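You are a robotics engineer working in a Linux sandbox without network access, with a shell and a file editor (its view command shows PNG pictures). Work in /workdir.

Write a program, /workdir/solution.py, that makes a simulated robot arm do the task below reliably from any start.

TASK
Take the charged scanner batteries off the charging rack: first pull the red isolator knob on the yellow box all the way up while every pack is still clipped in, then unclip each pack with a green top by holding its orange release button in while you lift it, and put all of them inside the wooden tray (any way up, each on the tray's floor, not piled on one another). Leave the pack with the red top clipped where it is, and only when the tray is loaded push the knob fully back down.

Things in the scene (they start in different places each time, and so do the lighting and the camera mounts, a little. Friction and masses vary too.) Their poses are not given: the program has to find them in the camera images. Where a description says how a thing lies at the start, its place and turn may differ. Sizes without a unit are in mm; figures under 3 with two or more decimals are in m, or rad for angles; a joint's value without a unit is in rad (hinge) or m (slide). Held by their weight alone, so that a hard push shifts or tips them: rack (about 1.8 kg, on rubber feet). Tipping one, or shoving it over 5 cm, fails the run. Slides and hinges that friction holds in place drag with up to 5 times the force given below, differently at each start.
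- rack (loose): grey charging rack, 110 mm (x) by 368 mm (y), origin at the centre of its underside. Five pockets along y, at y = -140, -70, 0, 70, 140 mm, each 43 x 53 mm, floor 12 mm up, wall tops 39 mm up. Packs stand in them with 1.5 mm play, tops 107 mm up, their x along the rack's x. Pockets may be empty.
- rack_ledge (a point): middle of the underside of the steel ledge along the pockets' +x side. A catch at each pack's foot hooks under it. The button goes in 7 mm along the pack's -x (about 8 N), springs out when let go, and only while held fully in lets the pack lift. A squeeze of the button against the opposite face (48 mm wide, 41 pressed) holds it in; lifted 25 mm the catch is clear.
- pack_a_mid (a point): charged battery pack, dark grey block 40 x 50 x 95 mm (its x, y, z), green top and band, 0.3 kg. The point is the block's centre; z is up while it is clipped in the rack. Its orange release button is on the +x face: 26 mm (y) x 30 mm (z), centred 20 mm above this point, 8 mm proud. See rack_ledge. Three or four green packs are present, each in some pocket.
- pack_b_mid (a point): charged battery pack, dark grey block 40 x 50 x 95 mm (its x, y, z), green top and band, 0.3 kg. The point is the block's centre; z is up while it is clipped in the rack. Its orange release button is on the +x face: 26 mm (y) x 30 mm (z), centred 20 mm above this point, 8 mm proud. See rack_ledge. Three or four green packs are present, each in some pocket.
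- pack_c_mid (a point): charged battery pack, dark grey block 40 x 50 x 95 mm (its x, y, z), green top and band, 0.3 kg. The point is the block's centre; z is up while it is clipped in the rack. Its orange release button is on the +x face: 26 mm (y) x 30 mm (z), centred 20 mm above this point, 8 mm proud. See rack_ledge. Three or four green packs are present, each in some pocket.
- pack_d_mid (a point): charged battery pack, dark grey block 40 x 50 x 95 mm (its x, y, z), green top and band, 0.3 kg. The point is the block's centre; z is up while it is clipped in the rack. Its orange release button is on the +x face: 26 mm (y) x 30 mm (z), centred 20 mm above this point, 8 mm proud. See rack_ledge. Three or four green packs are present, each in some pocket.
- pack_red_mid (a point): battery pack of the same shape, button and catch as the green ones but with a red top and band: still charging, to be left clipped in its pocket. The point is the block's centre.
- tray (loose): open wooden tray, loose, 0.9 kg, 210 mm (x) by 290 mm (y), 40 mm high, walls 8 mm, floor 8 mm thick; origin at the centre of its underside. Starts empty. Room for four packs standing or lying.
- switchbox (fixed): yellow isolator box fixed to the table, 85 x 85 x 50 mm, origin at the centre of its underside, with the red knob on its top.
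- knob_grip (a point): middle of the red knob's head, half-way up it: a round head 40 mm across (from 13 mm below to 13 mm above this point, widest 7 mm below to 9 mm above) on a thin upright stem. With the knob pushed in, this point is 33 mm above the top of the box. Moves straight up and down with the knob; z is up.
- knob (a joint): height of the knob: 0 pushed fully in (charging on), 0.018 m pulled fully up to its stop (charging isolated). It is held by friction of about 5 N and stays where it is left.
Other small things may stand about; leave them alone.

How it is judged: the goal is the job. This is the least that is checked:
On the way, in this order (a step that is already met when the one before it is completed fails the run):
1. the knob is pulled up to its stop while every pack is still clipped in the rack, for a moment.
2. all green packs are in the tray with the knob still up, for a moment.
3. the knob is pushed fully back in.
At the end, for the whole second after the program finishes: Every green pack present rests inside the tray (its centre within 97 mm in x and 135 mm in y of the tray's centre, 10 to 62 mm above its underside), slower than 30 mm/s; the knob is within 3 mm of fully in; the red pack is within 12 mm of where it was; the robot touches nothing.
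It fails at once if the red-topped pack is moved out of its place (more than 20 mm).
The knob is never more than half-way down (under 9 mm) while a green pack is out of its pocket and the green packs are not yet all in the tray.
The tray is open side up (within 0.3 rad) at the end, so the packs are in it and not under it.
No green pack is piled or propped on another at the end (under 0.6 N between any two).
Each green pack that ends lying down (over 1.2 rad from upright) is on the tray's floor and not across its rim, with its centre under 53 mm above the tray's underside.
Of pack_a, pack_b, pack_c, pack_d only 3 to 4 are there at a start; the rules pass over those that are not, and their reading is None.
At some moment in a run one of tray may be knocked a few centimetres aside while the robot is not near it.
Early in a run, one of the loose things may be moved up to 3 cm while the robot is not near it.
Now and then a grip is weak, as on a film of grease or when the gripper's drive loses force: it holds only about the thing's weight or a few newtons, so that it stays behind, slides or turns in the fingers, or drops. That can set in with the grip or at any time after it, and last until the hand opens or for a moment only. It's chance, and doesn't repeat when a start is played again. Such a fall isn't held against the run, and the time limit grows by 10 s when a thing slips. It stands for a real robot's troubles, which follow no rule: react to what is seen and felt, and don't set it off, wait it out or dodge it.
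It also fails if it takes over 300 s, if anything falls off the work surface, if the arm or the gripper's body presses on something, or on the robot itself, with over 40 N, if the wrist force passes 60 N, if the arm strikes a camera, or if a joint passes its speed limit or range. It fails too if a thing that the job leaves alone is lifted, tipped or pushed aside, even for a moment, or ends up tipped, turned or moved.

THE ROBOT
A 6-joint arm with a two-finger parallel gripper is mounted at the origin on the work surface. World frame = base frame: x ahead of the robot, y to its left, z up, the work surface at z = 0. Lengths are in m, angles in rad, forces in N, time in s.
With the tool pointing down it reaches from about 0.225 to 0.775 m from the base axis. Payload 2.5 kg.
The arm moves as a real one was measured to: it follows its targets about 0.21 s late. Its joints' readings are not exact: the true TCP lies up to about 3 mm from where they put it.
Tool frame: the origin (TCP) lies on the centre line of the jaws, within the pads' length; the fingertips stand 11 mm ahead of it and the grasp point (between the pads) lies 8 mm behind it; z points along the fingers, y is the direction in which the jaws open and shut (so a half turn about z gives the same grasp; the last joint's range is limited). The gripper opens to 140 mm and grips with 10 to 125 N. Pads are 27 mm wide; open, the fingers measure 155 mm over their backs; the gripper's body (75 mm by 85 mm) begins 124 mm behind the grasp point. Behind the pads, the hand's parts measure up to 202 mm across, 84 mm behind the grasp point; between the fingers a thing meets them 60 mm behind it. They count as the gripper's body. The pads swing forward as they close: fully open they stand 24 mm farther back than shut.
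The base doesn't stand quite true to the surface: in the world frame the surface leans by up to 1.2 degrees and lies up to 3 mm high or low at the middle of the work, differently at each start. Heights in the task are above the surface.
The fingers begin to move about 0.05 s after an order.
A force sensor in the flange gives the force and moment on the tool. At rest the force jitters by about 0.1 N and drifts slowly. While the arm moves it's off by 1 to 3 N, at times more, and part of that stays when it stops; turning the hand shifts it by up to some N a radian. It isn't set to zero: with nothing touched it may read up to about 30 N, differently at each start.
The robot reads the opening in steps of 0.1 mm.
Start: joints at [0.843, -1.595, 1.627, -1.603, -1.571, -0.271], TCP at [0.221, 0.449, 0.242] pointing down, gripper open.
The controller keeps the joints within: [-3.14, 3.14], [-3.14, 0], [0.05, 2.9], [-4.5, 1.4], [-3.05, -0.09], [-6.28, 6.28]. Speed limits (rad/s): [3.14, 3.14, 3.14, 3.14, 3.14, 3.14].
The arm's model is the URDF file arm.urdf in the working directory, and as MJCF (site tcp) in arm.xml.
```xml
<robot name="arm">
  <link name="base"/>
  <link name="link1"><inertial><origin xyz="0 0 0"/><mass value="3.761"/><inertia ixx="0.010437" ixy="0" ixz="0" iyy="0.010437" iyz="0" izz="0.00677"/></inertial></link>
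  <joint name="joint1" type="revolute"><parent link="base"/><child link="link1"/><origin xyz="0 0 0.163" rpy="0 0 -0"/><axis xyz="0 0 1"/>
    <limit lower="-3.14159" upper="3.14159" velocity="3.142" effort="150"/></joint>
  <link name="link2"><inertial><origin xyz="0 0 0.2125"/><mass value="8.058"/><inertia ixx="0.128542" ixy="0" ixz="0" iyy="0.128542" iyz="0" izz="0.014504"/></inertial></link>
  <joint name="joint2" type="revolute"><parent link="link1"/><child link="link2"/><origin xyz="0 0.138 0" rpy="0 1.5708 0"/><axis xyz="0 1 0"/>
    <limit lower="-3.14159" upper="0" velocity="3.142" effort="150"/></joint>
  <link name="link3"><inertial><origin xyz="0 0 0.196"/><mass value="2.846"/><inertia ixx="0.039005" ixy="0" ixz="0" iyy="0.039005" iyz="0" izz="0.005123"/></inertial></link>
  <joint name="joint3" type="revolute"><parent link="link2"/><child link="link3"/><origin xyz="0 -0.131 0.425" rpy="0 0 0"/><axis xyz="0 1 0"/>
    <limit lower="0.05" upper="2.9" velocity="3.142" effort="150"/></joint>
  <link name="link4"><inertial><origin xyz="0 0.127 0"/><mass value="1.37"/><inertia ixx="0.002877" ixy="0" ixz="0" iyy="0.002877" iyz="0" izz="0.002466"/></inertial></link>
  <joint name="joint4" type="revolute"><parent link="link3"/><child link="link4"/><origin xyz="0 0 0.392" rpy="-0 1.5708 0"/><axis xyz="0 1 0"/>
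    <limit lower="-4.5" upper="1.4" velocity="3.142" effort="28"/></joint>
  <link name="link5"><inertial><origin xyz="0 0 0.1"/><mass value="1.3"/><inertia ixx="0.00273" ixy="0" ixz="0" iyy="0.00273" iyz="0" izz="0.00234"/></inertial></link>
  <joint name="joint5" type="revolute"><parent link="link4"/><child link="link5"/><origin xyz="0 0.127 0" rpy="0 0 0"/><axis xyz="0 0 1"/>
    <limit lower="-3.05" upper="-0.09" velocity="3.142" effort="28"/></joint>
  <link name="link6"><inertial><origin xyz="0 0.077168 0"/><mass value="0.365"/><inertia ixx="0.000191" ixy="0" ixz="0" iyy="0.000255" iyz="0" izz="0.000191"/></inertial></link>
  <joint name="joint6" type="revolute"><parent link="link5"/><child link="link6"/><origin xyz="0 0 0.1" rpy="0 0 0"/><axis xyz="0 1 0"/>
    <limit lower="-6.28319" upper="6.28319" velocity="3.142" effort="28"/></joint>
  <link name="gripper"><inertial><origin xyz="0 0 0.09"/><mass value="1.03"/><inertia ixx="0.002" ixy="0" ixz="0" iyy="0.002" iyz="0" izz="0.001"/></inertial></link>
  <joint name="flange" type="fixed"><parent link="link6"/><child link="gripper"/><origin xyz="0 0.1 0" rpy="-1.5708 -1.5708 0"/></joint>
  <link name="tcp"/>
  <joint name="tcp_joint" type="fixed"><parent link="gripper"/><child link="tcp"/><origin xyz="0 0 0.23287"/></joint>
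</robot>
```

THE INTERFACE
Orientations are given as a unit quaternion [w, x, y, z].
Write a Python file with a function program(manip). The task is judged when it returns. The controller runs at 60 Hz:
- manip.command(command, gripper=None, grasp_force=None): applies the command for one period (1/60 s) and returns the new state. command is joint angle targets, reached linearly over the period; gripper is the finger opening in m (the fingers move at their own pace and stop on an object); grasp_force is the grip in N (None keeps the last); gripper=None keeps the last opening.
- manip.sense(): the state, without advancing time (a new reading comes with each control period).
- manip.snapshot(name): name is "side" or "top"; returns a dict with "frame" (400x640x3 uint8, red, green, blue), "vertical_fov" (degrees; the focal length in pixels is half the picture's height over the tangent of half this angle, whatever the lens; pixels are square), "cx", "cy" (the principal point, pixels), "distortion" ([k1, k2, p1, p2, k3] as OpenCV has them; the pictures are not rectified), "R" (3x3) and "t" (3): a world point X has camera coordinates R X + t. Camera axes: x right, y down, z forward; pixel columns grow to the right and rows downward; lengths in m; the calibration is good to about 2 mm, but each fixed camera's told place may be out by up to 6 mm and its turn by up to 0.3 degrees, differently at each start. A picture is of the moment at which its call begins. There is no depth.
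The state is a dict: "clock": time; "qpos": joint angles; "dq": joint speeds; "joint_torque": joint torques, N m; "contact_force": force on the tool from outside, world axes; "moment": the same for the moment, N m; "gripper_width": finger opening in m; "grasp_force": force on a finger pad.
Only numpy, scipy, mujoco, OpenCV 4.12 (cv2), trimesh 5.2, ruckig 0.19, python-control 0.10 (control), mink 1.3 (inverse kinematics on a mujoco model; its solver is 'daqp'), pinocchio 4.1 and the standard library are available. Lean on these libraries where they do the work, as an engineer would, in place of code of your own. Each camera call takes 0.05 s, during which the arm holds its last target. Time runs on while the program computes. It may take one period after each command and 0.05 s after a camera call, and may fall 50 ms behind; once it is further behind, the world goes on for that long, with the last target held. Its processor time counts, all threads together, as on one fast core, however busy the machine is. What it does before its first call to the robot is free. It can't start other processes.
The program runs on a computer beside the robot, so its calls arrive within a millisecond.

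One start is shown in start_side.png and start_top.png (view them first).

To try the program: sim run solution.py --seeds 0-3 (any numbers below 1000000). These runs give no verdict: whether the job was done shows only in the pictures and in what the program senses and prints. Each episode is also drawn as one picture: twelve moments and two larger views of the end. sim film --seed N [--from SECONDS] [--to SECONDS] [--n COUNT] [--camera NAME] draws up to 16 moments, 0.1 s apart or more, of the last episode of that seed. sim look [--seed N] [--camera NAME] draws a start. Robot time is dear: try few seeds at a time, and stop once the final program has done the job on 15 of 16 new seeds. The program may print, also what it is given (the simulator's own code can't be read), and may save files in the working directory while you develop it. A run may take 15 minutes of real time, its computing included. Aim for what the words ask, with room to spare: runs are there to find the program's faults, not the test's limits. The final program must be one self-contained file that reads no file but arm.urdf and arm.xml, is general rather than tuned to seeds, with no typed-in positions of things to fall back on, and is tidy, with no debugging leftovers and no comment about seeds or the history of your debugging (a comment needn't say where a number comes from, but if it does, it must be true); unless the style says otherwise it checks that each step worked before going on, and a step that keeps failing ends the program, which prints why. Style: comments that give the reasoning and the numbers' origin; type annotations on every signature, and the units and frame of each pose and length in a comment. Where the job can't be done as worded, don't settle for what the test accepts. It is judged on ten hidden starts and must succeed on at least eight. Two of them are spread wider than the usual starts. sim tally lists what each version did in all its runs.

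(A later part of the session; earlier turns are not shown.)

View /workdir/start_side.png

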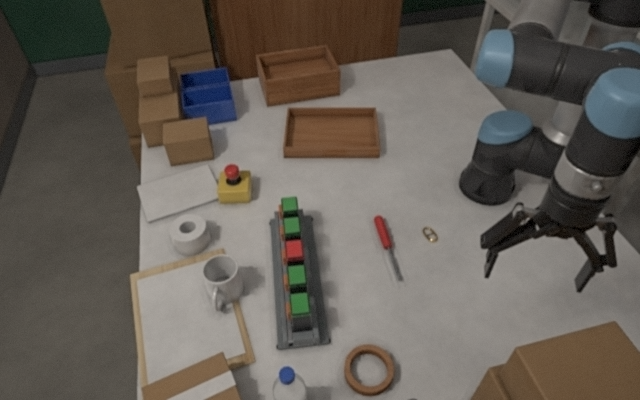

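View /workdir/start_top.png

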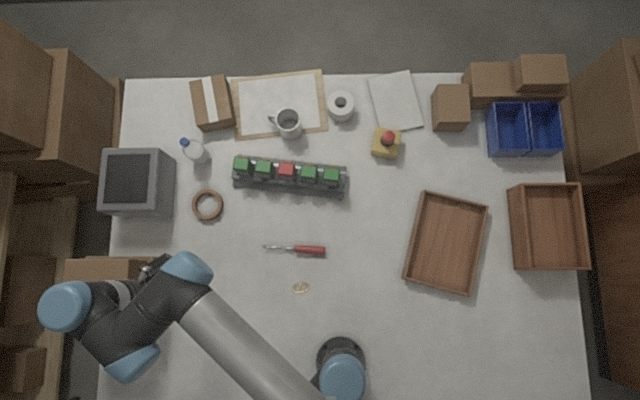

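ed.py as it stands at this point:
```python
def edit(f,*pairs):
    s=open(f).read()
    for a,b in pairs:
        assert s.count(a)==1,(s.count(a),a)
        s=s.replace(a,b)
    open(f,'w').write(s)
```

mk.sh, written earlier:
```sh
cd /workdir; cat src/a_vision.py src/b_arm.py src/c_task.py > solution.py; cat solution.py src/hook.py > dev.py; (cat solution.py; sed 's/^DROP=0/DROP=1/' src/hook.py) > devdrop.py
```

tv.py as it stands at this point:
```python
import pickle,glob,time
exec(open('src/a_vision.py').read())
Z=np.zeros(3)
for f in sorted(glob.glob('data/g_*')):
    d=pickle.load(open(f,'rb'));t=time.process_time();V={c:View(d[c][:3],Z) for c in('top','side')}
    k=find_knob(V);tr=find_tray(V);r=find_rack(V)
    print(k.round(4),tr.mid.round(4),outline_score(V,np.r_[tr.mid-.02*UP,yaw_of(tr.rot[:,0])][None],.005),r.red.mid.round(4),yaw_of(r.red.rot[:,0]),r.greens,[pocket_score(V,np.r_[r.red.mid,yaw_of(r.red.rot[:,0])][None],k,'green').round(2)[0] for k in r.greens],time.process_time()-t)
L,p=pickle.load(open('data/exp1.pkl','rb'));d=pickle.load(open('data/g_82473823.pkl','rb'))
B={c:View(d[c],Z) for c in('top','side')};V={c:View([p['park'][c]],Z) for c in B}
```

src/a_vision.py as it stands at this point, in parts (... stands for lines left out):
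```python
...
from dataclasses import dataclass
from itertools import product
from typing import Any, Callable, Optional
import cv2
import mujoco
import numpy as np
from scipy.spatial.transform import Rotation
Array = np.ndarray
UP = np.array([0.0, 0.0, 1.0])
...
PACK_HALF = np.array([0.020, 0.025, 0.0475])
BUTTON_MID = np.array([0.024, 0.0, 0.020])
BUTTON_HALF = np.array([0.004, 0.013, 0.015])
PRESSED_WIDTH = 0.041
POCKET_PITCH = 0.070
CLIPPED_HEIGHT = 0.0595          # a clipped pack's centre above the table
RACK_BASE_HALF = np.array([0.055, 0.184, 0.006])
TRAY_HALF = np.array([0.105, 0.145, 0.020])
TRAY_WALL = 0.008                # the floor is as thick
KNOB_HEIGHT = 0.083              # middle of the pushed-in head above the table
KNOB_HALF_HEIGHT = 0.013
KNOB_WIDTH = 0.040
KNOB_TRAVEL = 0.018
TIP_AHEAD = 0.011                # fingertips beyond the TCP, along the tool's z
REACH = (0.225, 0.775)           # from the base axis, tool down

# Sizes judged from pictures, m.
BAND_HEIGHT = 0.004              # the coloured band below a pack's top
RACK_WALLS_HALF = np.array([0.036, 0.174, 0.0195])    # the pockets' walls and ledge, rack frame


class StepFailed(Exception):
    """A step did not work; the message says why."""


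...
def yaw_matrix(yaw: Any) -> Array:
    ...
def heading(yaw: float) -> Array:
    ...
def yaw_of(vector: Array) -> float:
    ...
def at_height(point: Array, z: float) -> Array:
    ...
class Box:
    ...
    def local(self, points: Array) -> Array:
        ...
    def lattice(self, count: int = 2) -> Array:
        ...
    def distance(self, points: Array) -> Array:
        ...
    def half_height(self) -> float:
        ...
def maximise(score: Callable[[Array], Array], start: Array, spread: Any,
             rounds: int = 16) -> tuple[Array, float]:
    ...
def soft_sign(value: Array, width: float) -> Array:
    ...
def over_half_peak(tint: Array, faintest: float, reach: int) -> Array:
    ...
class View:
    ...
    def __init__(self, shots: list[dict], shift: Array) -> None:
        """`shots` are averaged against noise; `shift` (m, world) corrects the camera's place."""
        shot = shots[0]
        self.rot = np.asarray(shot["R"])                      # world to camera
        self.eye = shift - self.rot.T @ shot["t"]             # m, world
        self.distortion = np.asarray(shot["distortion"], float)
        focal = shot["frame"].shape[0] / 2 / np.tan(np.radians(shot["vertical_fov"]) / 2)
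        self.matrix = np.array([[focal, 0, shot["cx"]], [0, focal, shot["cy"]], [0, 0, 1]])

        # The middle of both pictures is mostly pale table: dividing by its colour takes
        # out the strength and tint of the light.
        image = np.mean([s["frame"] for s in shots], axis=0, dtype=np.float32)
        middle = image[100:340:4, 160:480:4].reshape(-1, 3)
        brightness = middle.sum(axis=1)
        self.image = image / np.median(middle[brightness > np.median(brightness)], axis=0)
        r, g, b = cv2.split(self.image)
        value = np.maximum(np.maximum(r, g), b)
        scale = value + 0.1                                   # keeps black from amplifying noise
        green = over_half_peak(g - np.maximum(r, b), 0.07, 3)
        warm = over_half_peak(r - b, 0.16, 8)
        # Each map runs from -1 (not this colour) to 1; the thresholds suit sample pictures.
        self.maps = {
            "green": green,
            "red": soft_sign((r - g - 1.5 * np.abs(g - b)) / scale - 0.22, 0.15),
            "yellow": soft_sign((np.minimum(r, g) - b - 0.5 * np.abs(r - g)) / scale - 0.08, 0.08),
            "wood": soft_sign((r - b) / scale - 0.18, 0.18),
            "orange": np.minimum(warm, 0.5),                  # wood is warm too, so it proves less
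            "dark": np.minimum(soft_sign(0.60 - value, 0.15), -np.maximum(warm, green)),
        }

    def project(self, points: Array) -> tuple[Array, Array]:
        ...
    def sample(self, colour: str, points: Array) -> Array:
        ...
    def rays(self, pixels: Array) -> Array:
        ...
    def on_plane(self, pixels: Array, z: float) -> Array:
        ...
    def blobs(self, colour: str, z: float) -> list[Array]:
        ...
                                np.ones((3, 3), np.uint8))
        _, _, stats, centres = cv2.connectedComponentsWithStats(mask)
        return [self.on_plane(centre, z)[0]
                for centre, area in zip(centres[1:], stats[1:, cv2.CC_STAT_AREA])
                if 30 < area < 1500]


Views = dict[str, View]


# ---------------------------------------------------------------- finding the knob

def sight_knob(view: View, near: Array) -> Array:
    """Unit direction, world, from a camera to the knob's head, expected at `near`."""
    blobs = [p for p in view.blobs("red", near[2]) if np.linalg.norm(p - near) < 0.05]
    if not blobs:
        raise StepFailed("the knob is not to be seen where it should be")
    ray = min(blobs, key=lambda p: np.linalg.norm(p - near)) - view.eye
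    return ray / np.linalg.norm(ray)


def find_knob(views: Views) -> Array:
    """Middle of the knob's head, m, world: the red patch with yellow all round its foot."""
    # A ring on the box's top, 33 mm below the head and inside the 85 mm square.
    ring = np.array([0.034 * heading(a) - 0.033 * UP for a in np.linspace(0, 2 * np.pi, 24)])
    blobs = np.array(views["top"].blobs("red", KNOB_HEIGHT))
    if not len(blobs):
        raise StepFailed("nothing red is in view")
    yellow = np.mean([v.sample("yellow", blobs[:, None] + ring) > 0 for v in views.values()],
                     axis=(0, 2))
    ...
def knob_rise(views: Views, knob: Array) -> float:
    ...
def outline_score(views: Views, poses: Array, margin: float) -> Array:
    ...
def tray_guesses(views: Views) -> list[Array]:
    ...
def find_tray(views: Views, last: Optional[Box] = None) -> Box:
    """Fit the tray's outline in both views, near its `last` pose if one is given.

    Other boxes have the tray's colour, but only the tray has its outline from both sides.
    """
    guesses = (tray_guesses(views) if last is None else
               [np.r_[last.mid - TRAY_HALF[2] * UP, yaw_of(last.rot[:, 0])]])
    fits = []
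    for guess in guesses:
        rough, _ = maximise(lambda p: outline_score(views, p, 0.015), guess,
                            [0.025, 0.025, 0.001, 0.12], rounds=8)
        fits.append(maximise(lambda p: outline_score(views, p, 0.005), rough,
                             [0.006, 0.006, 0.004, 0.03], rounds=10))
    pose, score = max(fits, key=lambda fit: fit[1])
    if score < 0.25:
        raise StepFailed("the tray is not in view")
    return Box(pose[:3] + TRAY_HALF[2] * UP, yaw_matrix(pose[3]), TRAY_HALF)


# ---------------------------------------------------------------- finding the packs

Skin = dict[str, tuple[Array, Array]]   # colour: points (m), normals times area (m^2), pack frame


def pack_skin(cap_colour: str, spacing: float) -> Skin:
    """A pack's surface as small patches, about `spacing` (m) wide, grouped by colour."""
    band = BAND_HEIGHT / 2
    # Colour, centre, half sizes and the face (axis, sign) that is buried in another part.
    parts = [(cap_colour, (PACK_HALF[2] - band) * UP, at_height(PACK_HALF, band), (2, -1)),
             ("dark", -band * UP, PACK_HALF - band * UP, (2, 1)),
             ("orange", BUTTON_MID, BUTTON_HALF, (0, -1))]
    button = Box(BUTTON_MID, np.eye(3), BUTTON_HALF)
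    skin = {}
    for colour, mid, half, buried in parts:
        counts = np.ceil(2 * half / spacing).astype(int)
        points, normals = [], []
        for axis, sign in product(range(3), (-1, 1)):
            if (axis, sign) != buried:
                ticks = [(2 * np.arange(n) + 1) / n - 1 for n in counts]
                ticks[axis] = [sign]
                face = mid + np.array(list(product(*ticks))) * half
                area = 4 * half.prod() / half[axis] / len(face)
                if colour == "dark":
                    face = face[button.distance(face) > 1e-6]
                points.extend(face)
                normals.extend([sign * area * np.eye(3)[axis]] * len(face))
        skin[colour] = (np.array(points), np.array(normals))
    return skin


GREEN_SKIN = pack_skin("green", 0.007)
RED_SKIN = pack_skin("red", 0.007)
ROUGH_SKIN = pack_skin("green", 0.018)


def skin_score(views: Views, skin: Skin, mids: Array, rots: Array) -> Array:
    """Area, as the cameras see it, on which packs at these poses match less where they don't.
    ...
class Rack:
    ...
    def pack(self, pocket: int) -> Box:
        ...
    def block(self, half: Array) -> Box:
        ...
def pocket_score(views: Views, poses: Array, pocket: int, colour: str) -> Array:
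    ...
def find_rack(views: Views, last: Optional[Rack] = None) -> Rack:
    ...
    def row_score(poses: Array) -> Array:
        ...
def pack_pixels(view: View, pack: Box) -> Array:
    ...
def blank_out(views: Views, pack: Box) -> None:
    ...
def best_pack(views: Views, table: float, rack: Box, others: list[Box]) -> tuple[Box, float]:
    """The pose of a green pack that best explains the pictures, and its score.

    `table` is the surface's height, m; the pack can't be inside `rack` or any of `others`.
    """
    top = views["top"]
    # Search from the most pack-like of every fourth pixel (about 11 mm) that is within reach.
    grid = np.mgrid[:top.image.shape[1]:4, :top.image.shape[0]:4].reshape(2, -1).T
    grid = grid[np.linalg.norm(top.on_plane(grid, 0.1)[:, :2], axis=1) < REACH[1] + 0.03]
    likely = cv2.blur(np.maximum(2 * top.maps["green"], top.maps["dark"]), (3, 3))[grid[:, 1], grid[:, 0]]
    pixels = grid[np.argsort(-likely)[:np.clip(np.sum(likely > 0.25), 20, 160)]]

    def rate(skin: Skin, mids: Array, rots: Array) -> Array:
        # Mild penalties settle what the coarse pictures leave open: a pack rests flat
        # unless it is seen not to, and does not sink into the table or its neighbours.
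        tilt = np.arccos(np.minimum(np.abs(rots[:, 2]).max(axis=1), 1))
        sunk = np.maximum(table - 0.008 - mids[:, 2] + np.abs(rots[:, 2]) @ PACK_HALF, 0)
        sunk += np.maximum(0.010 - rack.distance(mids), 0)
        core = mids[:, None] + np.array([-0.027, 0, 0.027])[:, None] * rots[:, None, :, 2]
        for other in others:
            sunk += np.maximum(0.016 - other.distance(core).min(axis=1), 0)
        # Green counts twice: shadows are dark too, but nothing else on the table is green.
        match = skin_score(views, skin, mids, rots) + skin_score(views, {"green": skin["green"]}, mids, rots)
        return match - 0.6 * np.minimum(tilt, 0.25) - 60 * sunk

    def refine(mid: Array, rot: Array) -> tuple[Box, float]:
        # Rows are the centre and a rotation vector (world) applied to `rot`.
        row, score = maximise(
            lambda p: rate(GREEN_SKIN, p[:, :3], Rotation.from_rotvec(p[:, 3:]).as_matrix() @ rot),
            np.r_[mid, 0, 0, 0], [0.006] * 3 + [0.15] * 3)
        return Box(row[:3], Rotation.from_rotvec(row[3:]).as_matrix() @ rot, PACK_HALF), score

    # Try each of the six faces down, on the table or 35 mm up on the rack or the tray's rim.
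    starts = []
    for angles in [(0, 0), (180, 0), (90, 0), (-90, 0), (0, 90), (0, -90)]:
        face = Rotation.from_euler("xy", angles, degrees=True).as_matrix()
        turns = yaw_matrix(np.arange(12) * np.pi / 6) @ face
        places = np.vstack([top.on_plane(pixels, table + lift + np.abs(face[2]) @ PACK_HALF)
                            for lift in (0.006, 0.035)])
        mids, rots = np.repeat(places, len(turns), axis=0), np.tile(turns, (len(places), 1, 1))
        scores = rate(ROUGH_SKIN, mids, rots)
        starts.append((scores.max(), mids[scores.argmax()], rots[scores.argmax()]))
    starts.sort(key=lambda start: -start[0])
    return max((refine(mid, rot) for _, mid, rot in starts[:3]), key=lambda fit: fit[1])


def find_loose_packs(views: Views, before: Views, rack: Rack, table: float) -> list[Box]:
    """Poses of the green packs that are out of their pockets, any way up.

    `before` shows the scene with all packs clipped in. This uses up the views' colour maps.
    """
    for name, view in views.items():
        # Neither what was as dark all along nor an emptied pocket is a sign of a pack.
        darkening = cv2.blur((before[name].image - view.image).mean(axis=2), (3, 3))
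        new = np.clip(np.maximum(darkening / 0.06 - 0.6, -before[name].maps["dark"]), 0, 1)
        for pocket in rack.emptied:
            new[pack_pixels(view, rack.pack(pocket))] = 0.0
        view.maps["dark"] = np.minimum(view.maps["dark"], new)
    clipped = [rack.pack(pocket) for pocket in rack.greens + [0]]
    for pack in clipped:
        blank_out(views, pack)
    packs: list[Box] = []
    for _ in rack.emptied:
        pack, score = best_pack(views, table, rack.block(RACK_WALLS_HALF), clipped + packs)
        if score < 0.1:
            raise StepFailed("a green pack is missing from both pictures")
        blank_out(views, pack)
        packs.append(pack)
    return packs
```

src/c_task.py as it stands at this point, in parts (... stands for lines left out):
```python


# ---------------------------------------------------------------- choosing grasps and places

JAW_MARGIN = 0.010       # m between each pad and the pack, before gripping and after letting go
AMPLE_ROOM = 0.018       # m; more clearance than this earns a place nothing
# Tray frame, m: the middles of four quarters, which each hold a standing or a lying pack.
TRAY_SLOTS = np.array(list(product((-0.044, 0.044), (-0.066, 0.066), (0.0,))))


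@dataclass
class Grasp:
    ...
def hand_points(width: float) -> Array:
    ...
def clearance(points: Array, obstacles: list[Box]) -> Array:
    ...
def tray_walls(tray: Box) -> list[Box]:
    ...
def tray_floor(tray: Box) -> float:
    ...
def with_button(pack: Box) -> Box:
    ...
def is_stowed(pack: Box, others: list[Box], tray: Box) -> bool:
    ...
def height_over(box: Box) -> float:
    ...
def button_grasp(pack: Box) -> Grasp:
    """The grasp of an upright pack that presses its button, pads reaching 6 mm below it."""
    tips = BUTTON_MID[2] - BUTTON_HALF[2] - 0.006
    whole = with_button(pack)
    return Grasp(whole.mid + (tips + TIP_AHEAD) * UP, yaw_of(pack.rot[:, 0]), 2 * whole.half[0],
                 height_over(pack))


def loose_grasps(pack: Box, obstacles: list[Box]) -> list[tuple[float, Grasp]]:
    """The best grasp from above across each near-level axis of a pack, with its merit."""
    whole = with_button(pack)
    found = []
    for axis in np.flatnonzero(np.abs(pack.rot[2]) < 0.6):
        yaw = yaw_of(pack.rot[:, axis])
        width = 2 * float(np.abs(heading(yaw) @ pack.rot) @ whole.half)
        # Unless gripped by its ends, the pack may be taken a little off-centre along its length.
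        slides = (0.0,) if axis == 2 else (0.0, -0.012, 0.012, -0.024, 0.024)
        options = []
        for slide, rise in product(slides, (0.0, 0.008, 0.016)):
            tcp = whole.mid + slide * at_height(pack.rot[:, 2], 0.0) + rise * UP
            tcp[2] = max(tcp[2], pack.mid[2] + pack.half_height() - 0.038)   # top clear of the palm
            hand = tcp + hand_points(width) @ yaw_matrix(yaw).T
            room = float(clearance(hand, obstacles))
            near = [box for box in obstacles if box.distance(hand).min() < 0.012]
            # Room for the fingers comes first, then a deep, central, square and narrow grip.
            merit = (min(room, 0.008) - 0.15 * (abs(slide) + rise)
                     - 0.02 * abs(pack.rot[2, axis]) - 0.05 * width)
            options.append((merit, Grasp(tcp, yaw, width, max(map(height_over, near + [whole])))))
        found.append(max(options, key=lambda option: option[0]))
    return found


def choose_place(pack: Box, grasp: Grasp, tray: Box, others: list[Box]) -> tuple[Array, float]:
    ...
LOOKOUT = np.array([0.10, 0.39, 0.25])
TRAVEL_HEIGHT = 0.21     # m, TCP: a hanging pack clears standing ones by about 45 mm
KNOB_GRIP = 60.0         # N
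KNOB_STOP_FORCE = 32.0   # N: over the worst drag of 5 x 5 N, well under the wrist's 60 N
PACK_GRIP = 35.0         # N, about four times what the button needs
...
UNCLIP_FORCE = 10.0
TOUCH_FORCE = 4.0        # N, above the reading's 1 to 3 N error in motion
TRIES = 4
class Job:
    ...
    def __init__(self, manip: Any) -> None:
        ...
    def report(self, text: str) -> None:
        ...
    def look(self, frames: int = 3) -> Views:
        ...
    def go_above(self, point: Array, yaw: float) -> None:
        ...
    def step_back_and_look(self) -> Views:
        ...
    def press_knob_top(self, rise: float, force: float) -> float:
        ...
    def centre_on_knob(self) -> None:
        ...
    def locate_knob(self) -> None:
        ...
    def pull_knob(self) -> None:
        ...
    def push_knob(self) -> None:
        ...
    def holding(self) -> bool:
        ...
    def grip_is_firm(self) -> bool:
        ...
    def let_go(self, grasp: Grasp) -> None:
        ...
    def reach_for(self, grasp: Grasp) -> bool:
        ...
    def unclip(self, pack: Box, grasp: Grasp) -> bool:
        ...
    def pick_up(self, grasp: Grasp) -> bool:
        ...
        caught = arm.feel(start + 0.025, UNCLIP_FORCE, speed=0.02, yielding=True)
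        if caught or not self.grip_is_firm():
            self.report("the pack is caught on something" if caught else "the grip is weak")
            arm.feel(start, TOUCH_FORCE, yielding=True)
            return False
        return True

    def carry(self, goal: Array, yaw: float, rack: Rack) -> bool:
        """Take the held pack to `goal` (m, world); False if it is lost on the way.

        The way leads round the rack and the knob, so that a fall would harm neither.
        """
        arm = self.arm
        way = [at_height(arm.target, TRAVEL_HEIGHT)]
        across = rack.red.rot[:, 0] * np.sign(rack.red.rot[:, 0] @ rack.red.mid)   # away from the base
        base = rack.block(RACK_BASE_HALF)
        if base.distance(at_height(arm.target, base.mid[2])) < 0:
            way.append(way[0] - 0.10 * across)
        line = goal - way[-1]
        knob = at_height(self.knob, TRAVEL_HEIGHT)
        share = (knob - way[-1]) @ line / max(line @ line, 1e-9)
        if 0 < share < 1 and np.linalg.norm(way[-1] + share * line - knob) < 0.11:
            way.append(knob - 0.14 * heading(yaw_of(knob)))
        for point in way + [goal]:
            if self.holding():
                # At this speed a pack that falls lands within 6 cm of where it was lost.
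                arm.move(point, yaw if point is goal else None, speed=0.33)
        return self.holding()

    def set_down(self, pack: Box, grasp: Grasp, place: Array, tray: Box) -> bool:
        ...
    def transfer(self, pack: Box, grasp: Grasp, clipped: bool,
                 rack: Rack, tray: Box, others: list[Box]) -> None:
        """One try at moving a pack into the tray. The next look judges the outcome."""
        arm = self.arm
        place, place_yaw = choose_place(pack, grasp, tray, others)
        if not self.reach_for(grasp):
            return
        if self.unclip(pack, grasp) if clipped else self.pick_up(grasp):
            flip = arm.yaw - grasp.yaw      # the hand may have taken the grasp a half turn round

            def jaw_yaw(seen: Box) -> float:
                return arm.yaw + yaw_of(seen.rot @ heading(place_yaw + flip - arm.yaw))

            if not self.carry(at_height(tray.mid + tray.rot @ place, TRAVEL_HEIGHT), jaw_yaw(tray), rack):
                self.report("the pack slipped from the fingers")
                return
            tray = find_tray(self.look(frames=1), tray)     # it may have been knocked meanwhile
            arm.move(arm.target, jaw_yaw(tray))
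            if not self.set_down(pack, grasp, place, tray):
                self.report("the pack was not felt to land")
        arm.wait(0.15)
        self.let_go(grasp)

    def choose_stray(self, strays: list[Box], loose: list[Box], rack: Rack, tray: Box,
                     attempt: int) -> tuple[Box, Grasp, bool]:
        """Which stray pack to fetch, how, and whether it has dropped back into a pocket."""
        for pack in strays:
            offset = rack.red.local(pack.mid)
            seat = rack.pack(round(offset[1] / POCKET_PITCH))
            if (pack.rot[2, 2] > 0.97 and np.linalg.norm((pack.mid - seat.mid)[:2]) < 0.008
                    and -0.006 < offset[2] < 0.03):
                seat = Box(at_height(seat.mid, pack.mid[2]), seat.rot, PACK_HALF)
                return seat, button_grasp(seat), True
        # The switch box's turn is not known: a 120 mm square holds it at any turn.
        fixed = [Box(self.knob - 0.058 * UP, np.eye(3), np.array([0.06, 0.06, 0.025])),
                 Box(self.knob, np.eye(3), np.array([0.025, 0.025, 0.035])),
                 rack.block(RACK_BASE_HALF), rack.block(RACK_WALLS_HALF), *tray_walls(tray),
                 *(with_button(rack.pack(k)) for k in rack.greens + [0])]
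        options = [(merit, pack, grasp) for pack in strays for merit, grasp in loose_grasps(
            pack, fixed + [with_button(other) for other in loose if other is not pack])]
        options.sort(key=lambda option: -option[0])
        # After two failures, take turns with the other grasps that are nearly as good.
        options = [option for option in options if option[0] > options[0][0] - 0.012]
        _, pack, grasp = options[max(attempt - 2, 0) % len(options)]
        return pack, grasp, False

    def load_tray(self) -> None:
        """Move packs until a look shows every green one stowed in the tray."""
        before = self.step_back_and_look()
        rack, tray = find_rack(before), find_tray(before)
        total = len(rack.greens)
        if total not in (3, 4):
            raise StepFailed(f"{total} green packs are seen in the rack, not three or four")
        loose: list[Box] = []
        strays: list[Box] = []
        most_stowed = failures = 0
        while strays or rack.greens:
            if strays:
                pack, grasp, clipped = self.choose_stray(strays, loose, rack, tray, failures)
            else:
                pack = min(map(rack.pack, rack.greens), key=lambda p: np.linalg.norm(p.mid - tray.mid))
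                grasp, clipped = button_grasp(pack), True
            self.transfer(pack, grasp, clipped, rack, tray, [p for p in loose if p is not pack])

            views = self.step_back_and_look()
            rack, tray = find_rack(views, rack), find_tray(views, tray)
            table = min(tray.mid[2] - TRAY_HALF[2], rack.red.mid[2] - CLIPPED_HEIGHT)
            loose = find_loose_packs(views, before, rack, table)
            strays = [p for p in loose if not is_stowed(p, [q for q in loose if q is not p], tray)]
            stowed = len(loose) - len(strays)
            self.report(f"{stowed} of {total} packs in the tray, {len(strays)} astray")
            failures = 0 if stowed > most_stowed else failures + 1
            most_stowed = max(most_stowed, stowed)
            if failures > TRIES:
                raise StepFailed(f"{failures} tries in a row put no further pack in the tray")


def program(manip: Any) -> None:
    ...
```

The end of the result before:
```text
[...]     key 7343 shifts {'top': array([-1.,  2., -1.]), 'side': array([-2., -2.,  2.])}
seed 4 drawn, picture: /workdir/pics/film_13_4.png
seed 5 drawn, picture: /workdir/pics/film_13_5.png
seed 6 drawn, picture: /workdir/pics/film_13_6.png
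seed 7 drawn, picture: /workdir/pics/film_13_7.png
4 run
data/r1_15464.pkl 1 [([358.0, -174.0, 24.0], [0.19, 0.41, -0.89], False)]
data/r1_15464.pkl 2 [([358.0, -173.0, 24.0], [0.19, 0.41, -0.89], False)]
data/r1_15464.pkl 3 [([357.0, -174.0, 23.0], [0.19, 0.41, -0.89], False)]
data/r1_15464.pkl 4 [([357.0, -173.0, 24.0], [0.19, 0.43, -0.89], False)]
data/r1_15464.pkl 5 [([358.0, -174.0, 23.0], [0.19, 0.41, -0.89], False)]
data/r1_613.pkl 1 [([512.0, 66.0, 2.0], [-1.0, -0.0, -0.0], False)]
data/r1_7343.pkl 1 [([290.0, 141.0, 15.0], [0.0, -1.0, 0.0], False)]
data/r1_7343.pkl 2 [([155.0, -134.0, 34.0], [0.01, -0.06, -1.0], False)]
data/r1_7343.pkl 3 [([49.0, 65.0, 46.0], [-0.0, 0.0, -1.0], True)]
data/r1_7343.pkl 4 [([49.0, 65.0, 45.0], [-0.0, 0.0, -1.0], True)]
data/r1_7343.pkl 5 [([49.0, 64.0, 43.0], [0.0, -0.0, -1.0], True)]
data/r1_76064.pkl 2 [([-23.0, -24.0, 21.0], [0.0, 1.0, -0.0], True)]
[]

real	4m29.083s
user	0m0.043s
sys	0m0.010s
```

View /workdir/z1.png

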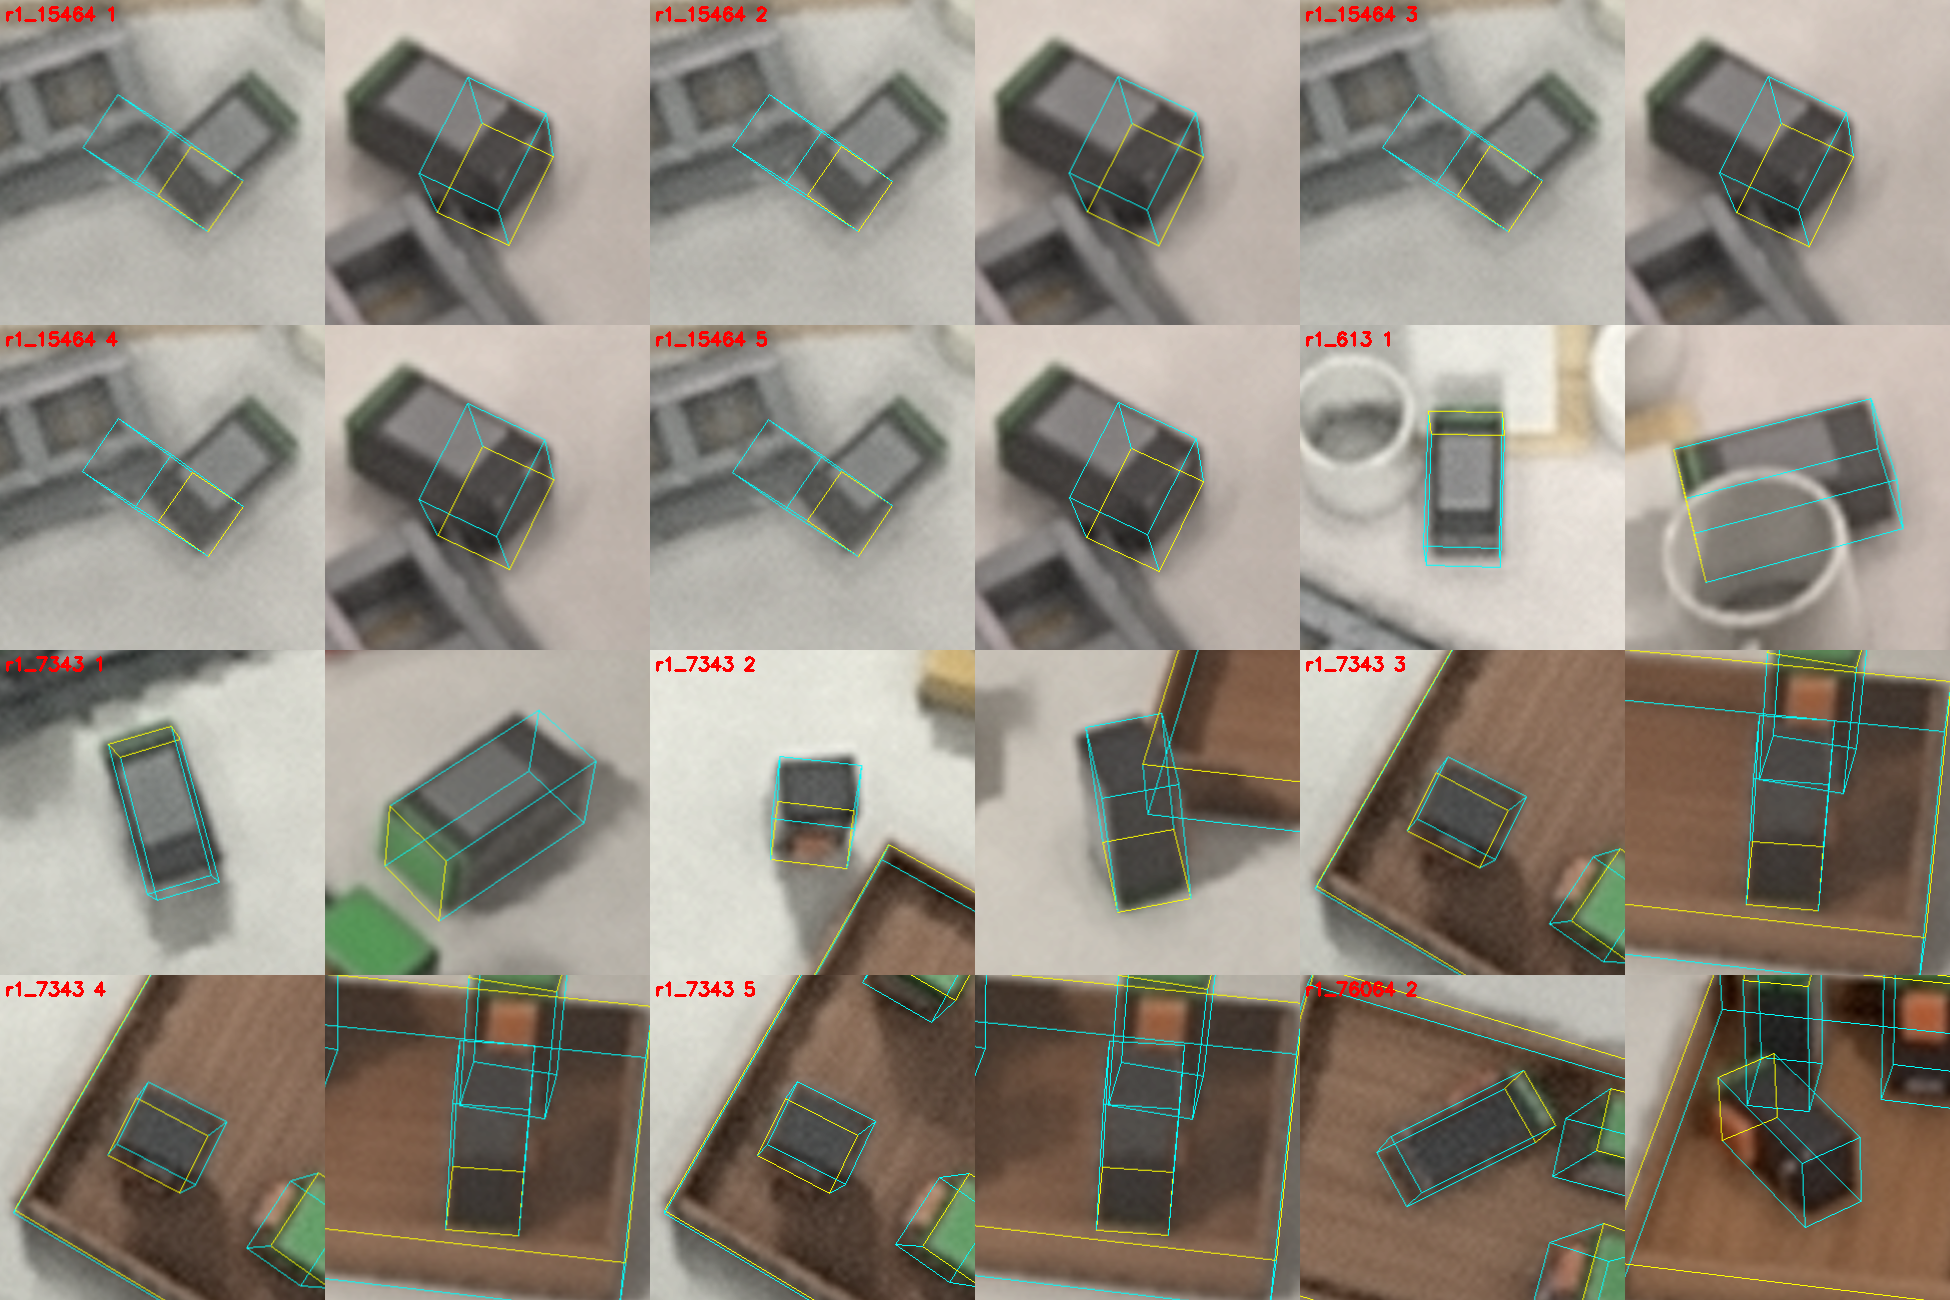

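```bash
cd /workdir; python3 - <<'E'
from ed import edit
s=open('src/a_vision.py').read()
a=s.index('def pack_skin');b=s.index('GREEN_SKIN = ')
s=s[:a]+'''def face_patches(mid: Array, half: Array, axis: int, sign: int, spacing: float) -> tuple[Array, Array]:
    """Centres (m, pack frame) of patches tiling one face of a block, and normal times area."""
    ticks = [(2 * np.arange(n) + 1) / n - 1 for n in np.ceil(2 * half / spacing)]
    ticks[axis] = [sign]
    points = mid + np.array(list(product(*ticks))) * half
    return points, sign * np.eye(3)[axis] * 4 * half.prod() / half[axis] / len(points)


def pack_skin(top_colour: str, spacing: float) -> Skin:
    """A pack's surface as small patches, about `spacing` (m) wide, grouped by colour."""
    marks = [(top_colour, Box(BAND_MID, np.eye(3), BAND_HALF)),
             ("grey", Box(LABEL_MID, np.eye(3), LABEL_HALF)),
             ("hidden", Box(BUTTON_MID, np.eye(3), BUTTON_HALF))]
    patches: dict[str, list] = {top_colour: [], "dark": [], "grey": [], "orange": [], "hidden": []}
    for face in product(range(3), (-1, 1)):
        points, normal = face_patches(np.zeros(3), PACK_HALF, *face, spacing)
        plain = top_colour if face == (2, 1) else "dark"
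        for point in points:
            colour = next((name for name, mark in marks if mark.distance(point) < 1e-6), plain)
            patches[colour].append((point, normal))
        if face != (0, -1):
            points, normal = face_patches(BUTTON_MID, BUTTON_HALF, *face, spacing)
            patches["orange"] += [(point, normal) for point in points]
    del patches["hidden"]
    return {colour: tuple(np.array(pairs).transpose(1, 0, 2)) for colour, pairs in patches.items()}


'''+s[b:]
open('src/a_vision.py','w').write(s)
edit('src/a_vision.py',
('''BAND_HEIGHT = 0.004              # the coloured band below a pack's top
''','''BAND_MID = np.array([-0.020, 0.0, 0.044])             # coloured band on the back, pack frame
BAND_HALF = np.array([0.0, 0.025, 0.0035])
LABEL_MID = np.array([-0.020, 0.0, 0.007])            # pale label on the back, pack frame
LABEL_HALF = np.array([0.0, 0.018, 0.027])
'''),
('''        # Each map runs''','''        # 1 at the darkest spot nearby, which on a pack is its body, however hazy the picture.
        darkness = (1 - value) / np.maximum(cv2.dilate(1 - value, np.ones((17, 17), np.uint8)), 0.5)
        colourless = -np.maximum(warm, green)
        # Each map runs'''),
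('''np.minimum(soft_sign(0.60 - value, 0.15), -np.maximum(warm, green)),
''','''np.minimum(soft_sign(darkness - 0.66, 0.18), colourless),
            "grey": np.minimum(soft_sign(0.32 - np.abs(darkness - 0.63), 0.15), colourless),
'''),
('''        new = np.clip(np.maximum(darkening / 0.06 - 0.6, -before[name].maps["dark"]), 0, 1)
''','''        new = np.clip(np.maximum(np.abs(darkening) / 0.06 - 0.6, before[name].maps["wood"]), 0, 1)
'''),
('''        view.maps["dark"] = np.minimum(view.maps["dark"], new)
''','''        for colour in ("dark", "grey"):
            view.maps[colour] = np.minimum(view.maps[colour], new)
'''),
('what was as dark all along','what has looked the same all along'),
('''        starts.append((scores.max(), mids[scores.argmax()], rots[scores.argmax()]))
    starts.sort(key=lambda start: -start[0])
    return max((refine(mid, rot) for _, mid, rot in starts[:3]), key=lambda fit: fit[1])
''','''        fits.append(refine(mids[scores.argmax()], rots[scores.argmax()]))
    # Quarter turns about the long axis leave the outline almost the same: compare them closely.
    best = max(fits, key=lambda fit: fit[1])[0]
    fits += [refine(best.mid, best.rot @ yaw_matrix(k * np.pi / 2)) for k in range(4)]
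    return max(fits, key=lambda fit: fit[1])
'''),('    starts = []\n','    fits = []\n'),
('''

Views = dict[str, View]
''','''

Views = dict[str, View]


def clutter_gauge(views: Views) -> Callable[[Array], float]:
    """A function that gives the share of (n, 3) world points that may be inside some thing.

    Bare table is smooth, so a point is free if either camera sees no edges around it.
    """
    for view in views.values():
        grey = np.clip(200 * view.image.mean(axis=2), 0, 255).astype(np.uint8)
        edges = cv2.Canny(cv2.GaussianBlur(grey, (0, 0), 1.0), 20, 45)
        disc = cv2.getStructuringElement(cv2.MORPH_ELLIPSE, (17, 17))
        view.maps["busy"] = cv2.blur(cv2.morphologyEx(edges, cv2.MORPH_CLOSE, disc) / np.float32(255), (5, 5))
    return lambda points: float(np.min([v.sample("busy", points[None]) for v in views.values()], axis=0).mean())
'''),
)
s=open('src/a_vision.py').read().replace('darkening','change');open('src/a_vision.py','w').write(s)
edit('src/c_task.py',
('def loose_grasps(pack: Box, obstacles: list[Box]) -> list[tuple[float, Grasp]]:','def loose_grasps(pack: Box, obstacles: list[Box],\n                 clutter: Callable[[Array], float]) -> list[tuple[float, Grasp]]:'),
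('''            near = [box for box in obstacles if box.distance(hand).min() < 0.012]
''',''),
('Grasp(tcp, yaw, width, max(map(height_over, near + [whole])))))','Grasp(tcp, yaw, width, max(height_over(whole), STRAY_ENTRY))))'),
('(min(room, 0.008) - 0.15','(min(room, 0.008) - 0.04 * clutter(hand) - 0.15'),
('''AMPLE_ROOM =''','''STRAY_ENTRY = 0.14       # m, TCP: a stray may lie by a mug or a clipped pack, so feel from above them
AMPLE_ROOM ='''),
('''                     attempt: int)''','''                     before: Views, attempt: int)'''),
('''if other is not pack])]''','''if other is not pack], clutter)]'''),
('''        options = [(merit''','''        clutter = clutter_gauge(before)
        options = [(merit'''),
('rack, tray, failures)','rack, tray, before, failures)'),
('''            way.append(way[0] - 0.10 * across)
''','''            # Just high enough that even a pack held by the fingertips is out of its pocket.
            clear = base.mid[2] + 2 * (RACK_WALLS_HALF[2] + PACK_HALF[2])
            way = [at_height(arm.target, max(clear, arm.target[2])), way[0] - 0.10 * across]
'''),
('''        if base.distance(at_height(arm.target, base.mid[2])) < 0:
''','''        if from_pocket:
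'''),
('rack: Rack) -> bool:\n        """Take','rack: Rack, from_pocket: bool) -> bool:\n        """Take'),
('''            if not self.carry(at_height(tray.mid + tray.rot @ place, TRAVEL_HEIGHT), jaw_yaw(tray), rack):''','''            above = at_height(tray.mid + tray.rot @ place, TRAVEL_HEIGHT)
            if not self.carry(above, jaw_yaw(tray), rack, clipped):'''),
)
edit('src/a_vision.py',('if score < 0.25:','if score < 0.15:     # in full view it scores about 0.5, under the arm about 0.35'))
E
sh mk.sh; time OMP_NUM_THREADS=1 python3 ov.py newodd data/r1_* data/r0_*
```

View /workdir/z1.png

```text
data/r1_15464.pkl 1 [([321.0, -183.0, 4.0], [-1.0, 0.04, 0.07], False)]
data/r1_15464.pkl 2 [([321.0, -182.0, 4.0], [-1.0, 0.02, 0.04], False)]
data/r1_15464.pkl 3 [([320.0, -183.0, 3.0], [-1.0, 0.03, 0.06], False)]
data/r1_15464.pkl 4 [([320.0, -183.0, 3.0], [-1.0, 0.05, 0.08], False)]
data/r1_15464.pkl 5 [([320.0, -183.0, 3.0], [-1.0, 0.04, 0.06], False)]
data/r1_613.pkl 1 [([512.0, 65.0, 2.0], [-1.0, 0.0, -0.0], False)]
data/r1_7343.pkl 1 [([292.0, 140.0, 16.0], [-1.0, 0.07, 0.06], False)]
data/r1_7343.pkl 2 [([157.0, -135.0, 37.0], [-0.05, -0.1, -0.99], False)]
data/r1_7343.pkl 3 [([50.0, 65.0, 53.0], [-0.0, 0.0, -1.0], False)]
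data/r1_7343.pkl 4 [([48.0, 65.0, 47.0], [0.0, 0.0, -1.0], True)]
data/r1_7343.pkl 5 [([50.0, 64.0, 48.0], [0.0, -0.0, -1.0], True)]
data/r1_76064.pkl 2 [([-30.0, -16.0, 18.0], [-0.0, 1.0, -0.0], True)]
[1.07, 1.83, 1.08, 1.85, 1.08, 1.89, 1.06, 1.85, 1.08, 1.82, 1.07, 1.04, 1.05, 1.0, 1.36, 2.17, 1.36, 1.36, 0.87, 1.49, 0.92, 1.34, 1.5, 0.95, 1.51, 1.21, 1.11, 0.96, 1.36, 1.37, 1.3, 1.56, 1.3, 1.25, 0.85, 1.23, 1.22, 1.15, 1.21, 1.15, 1.21, 1.16, 1.22, 1.35, 1.37, 1.3, 1.35, 1.4, 1.15, 0.98, 0.96, 0.97, 0.98, 0.96, 1.41, 1.41, 1.48, 1.39, 1.48, 1.45]

real	0m52.652s
user	0m50.850s
sys	0m0.618s
```

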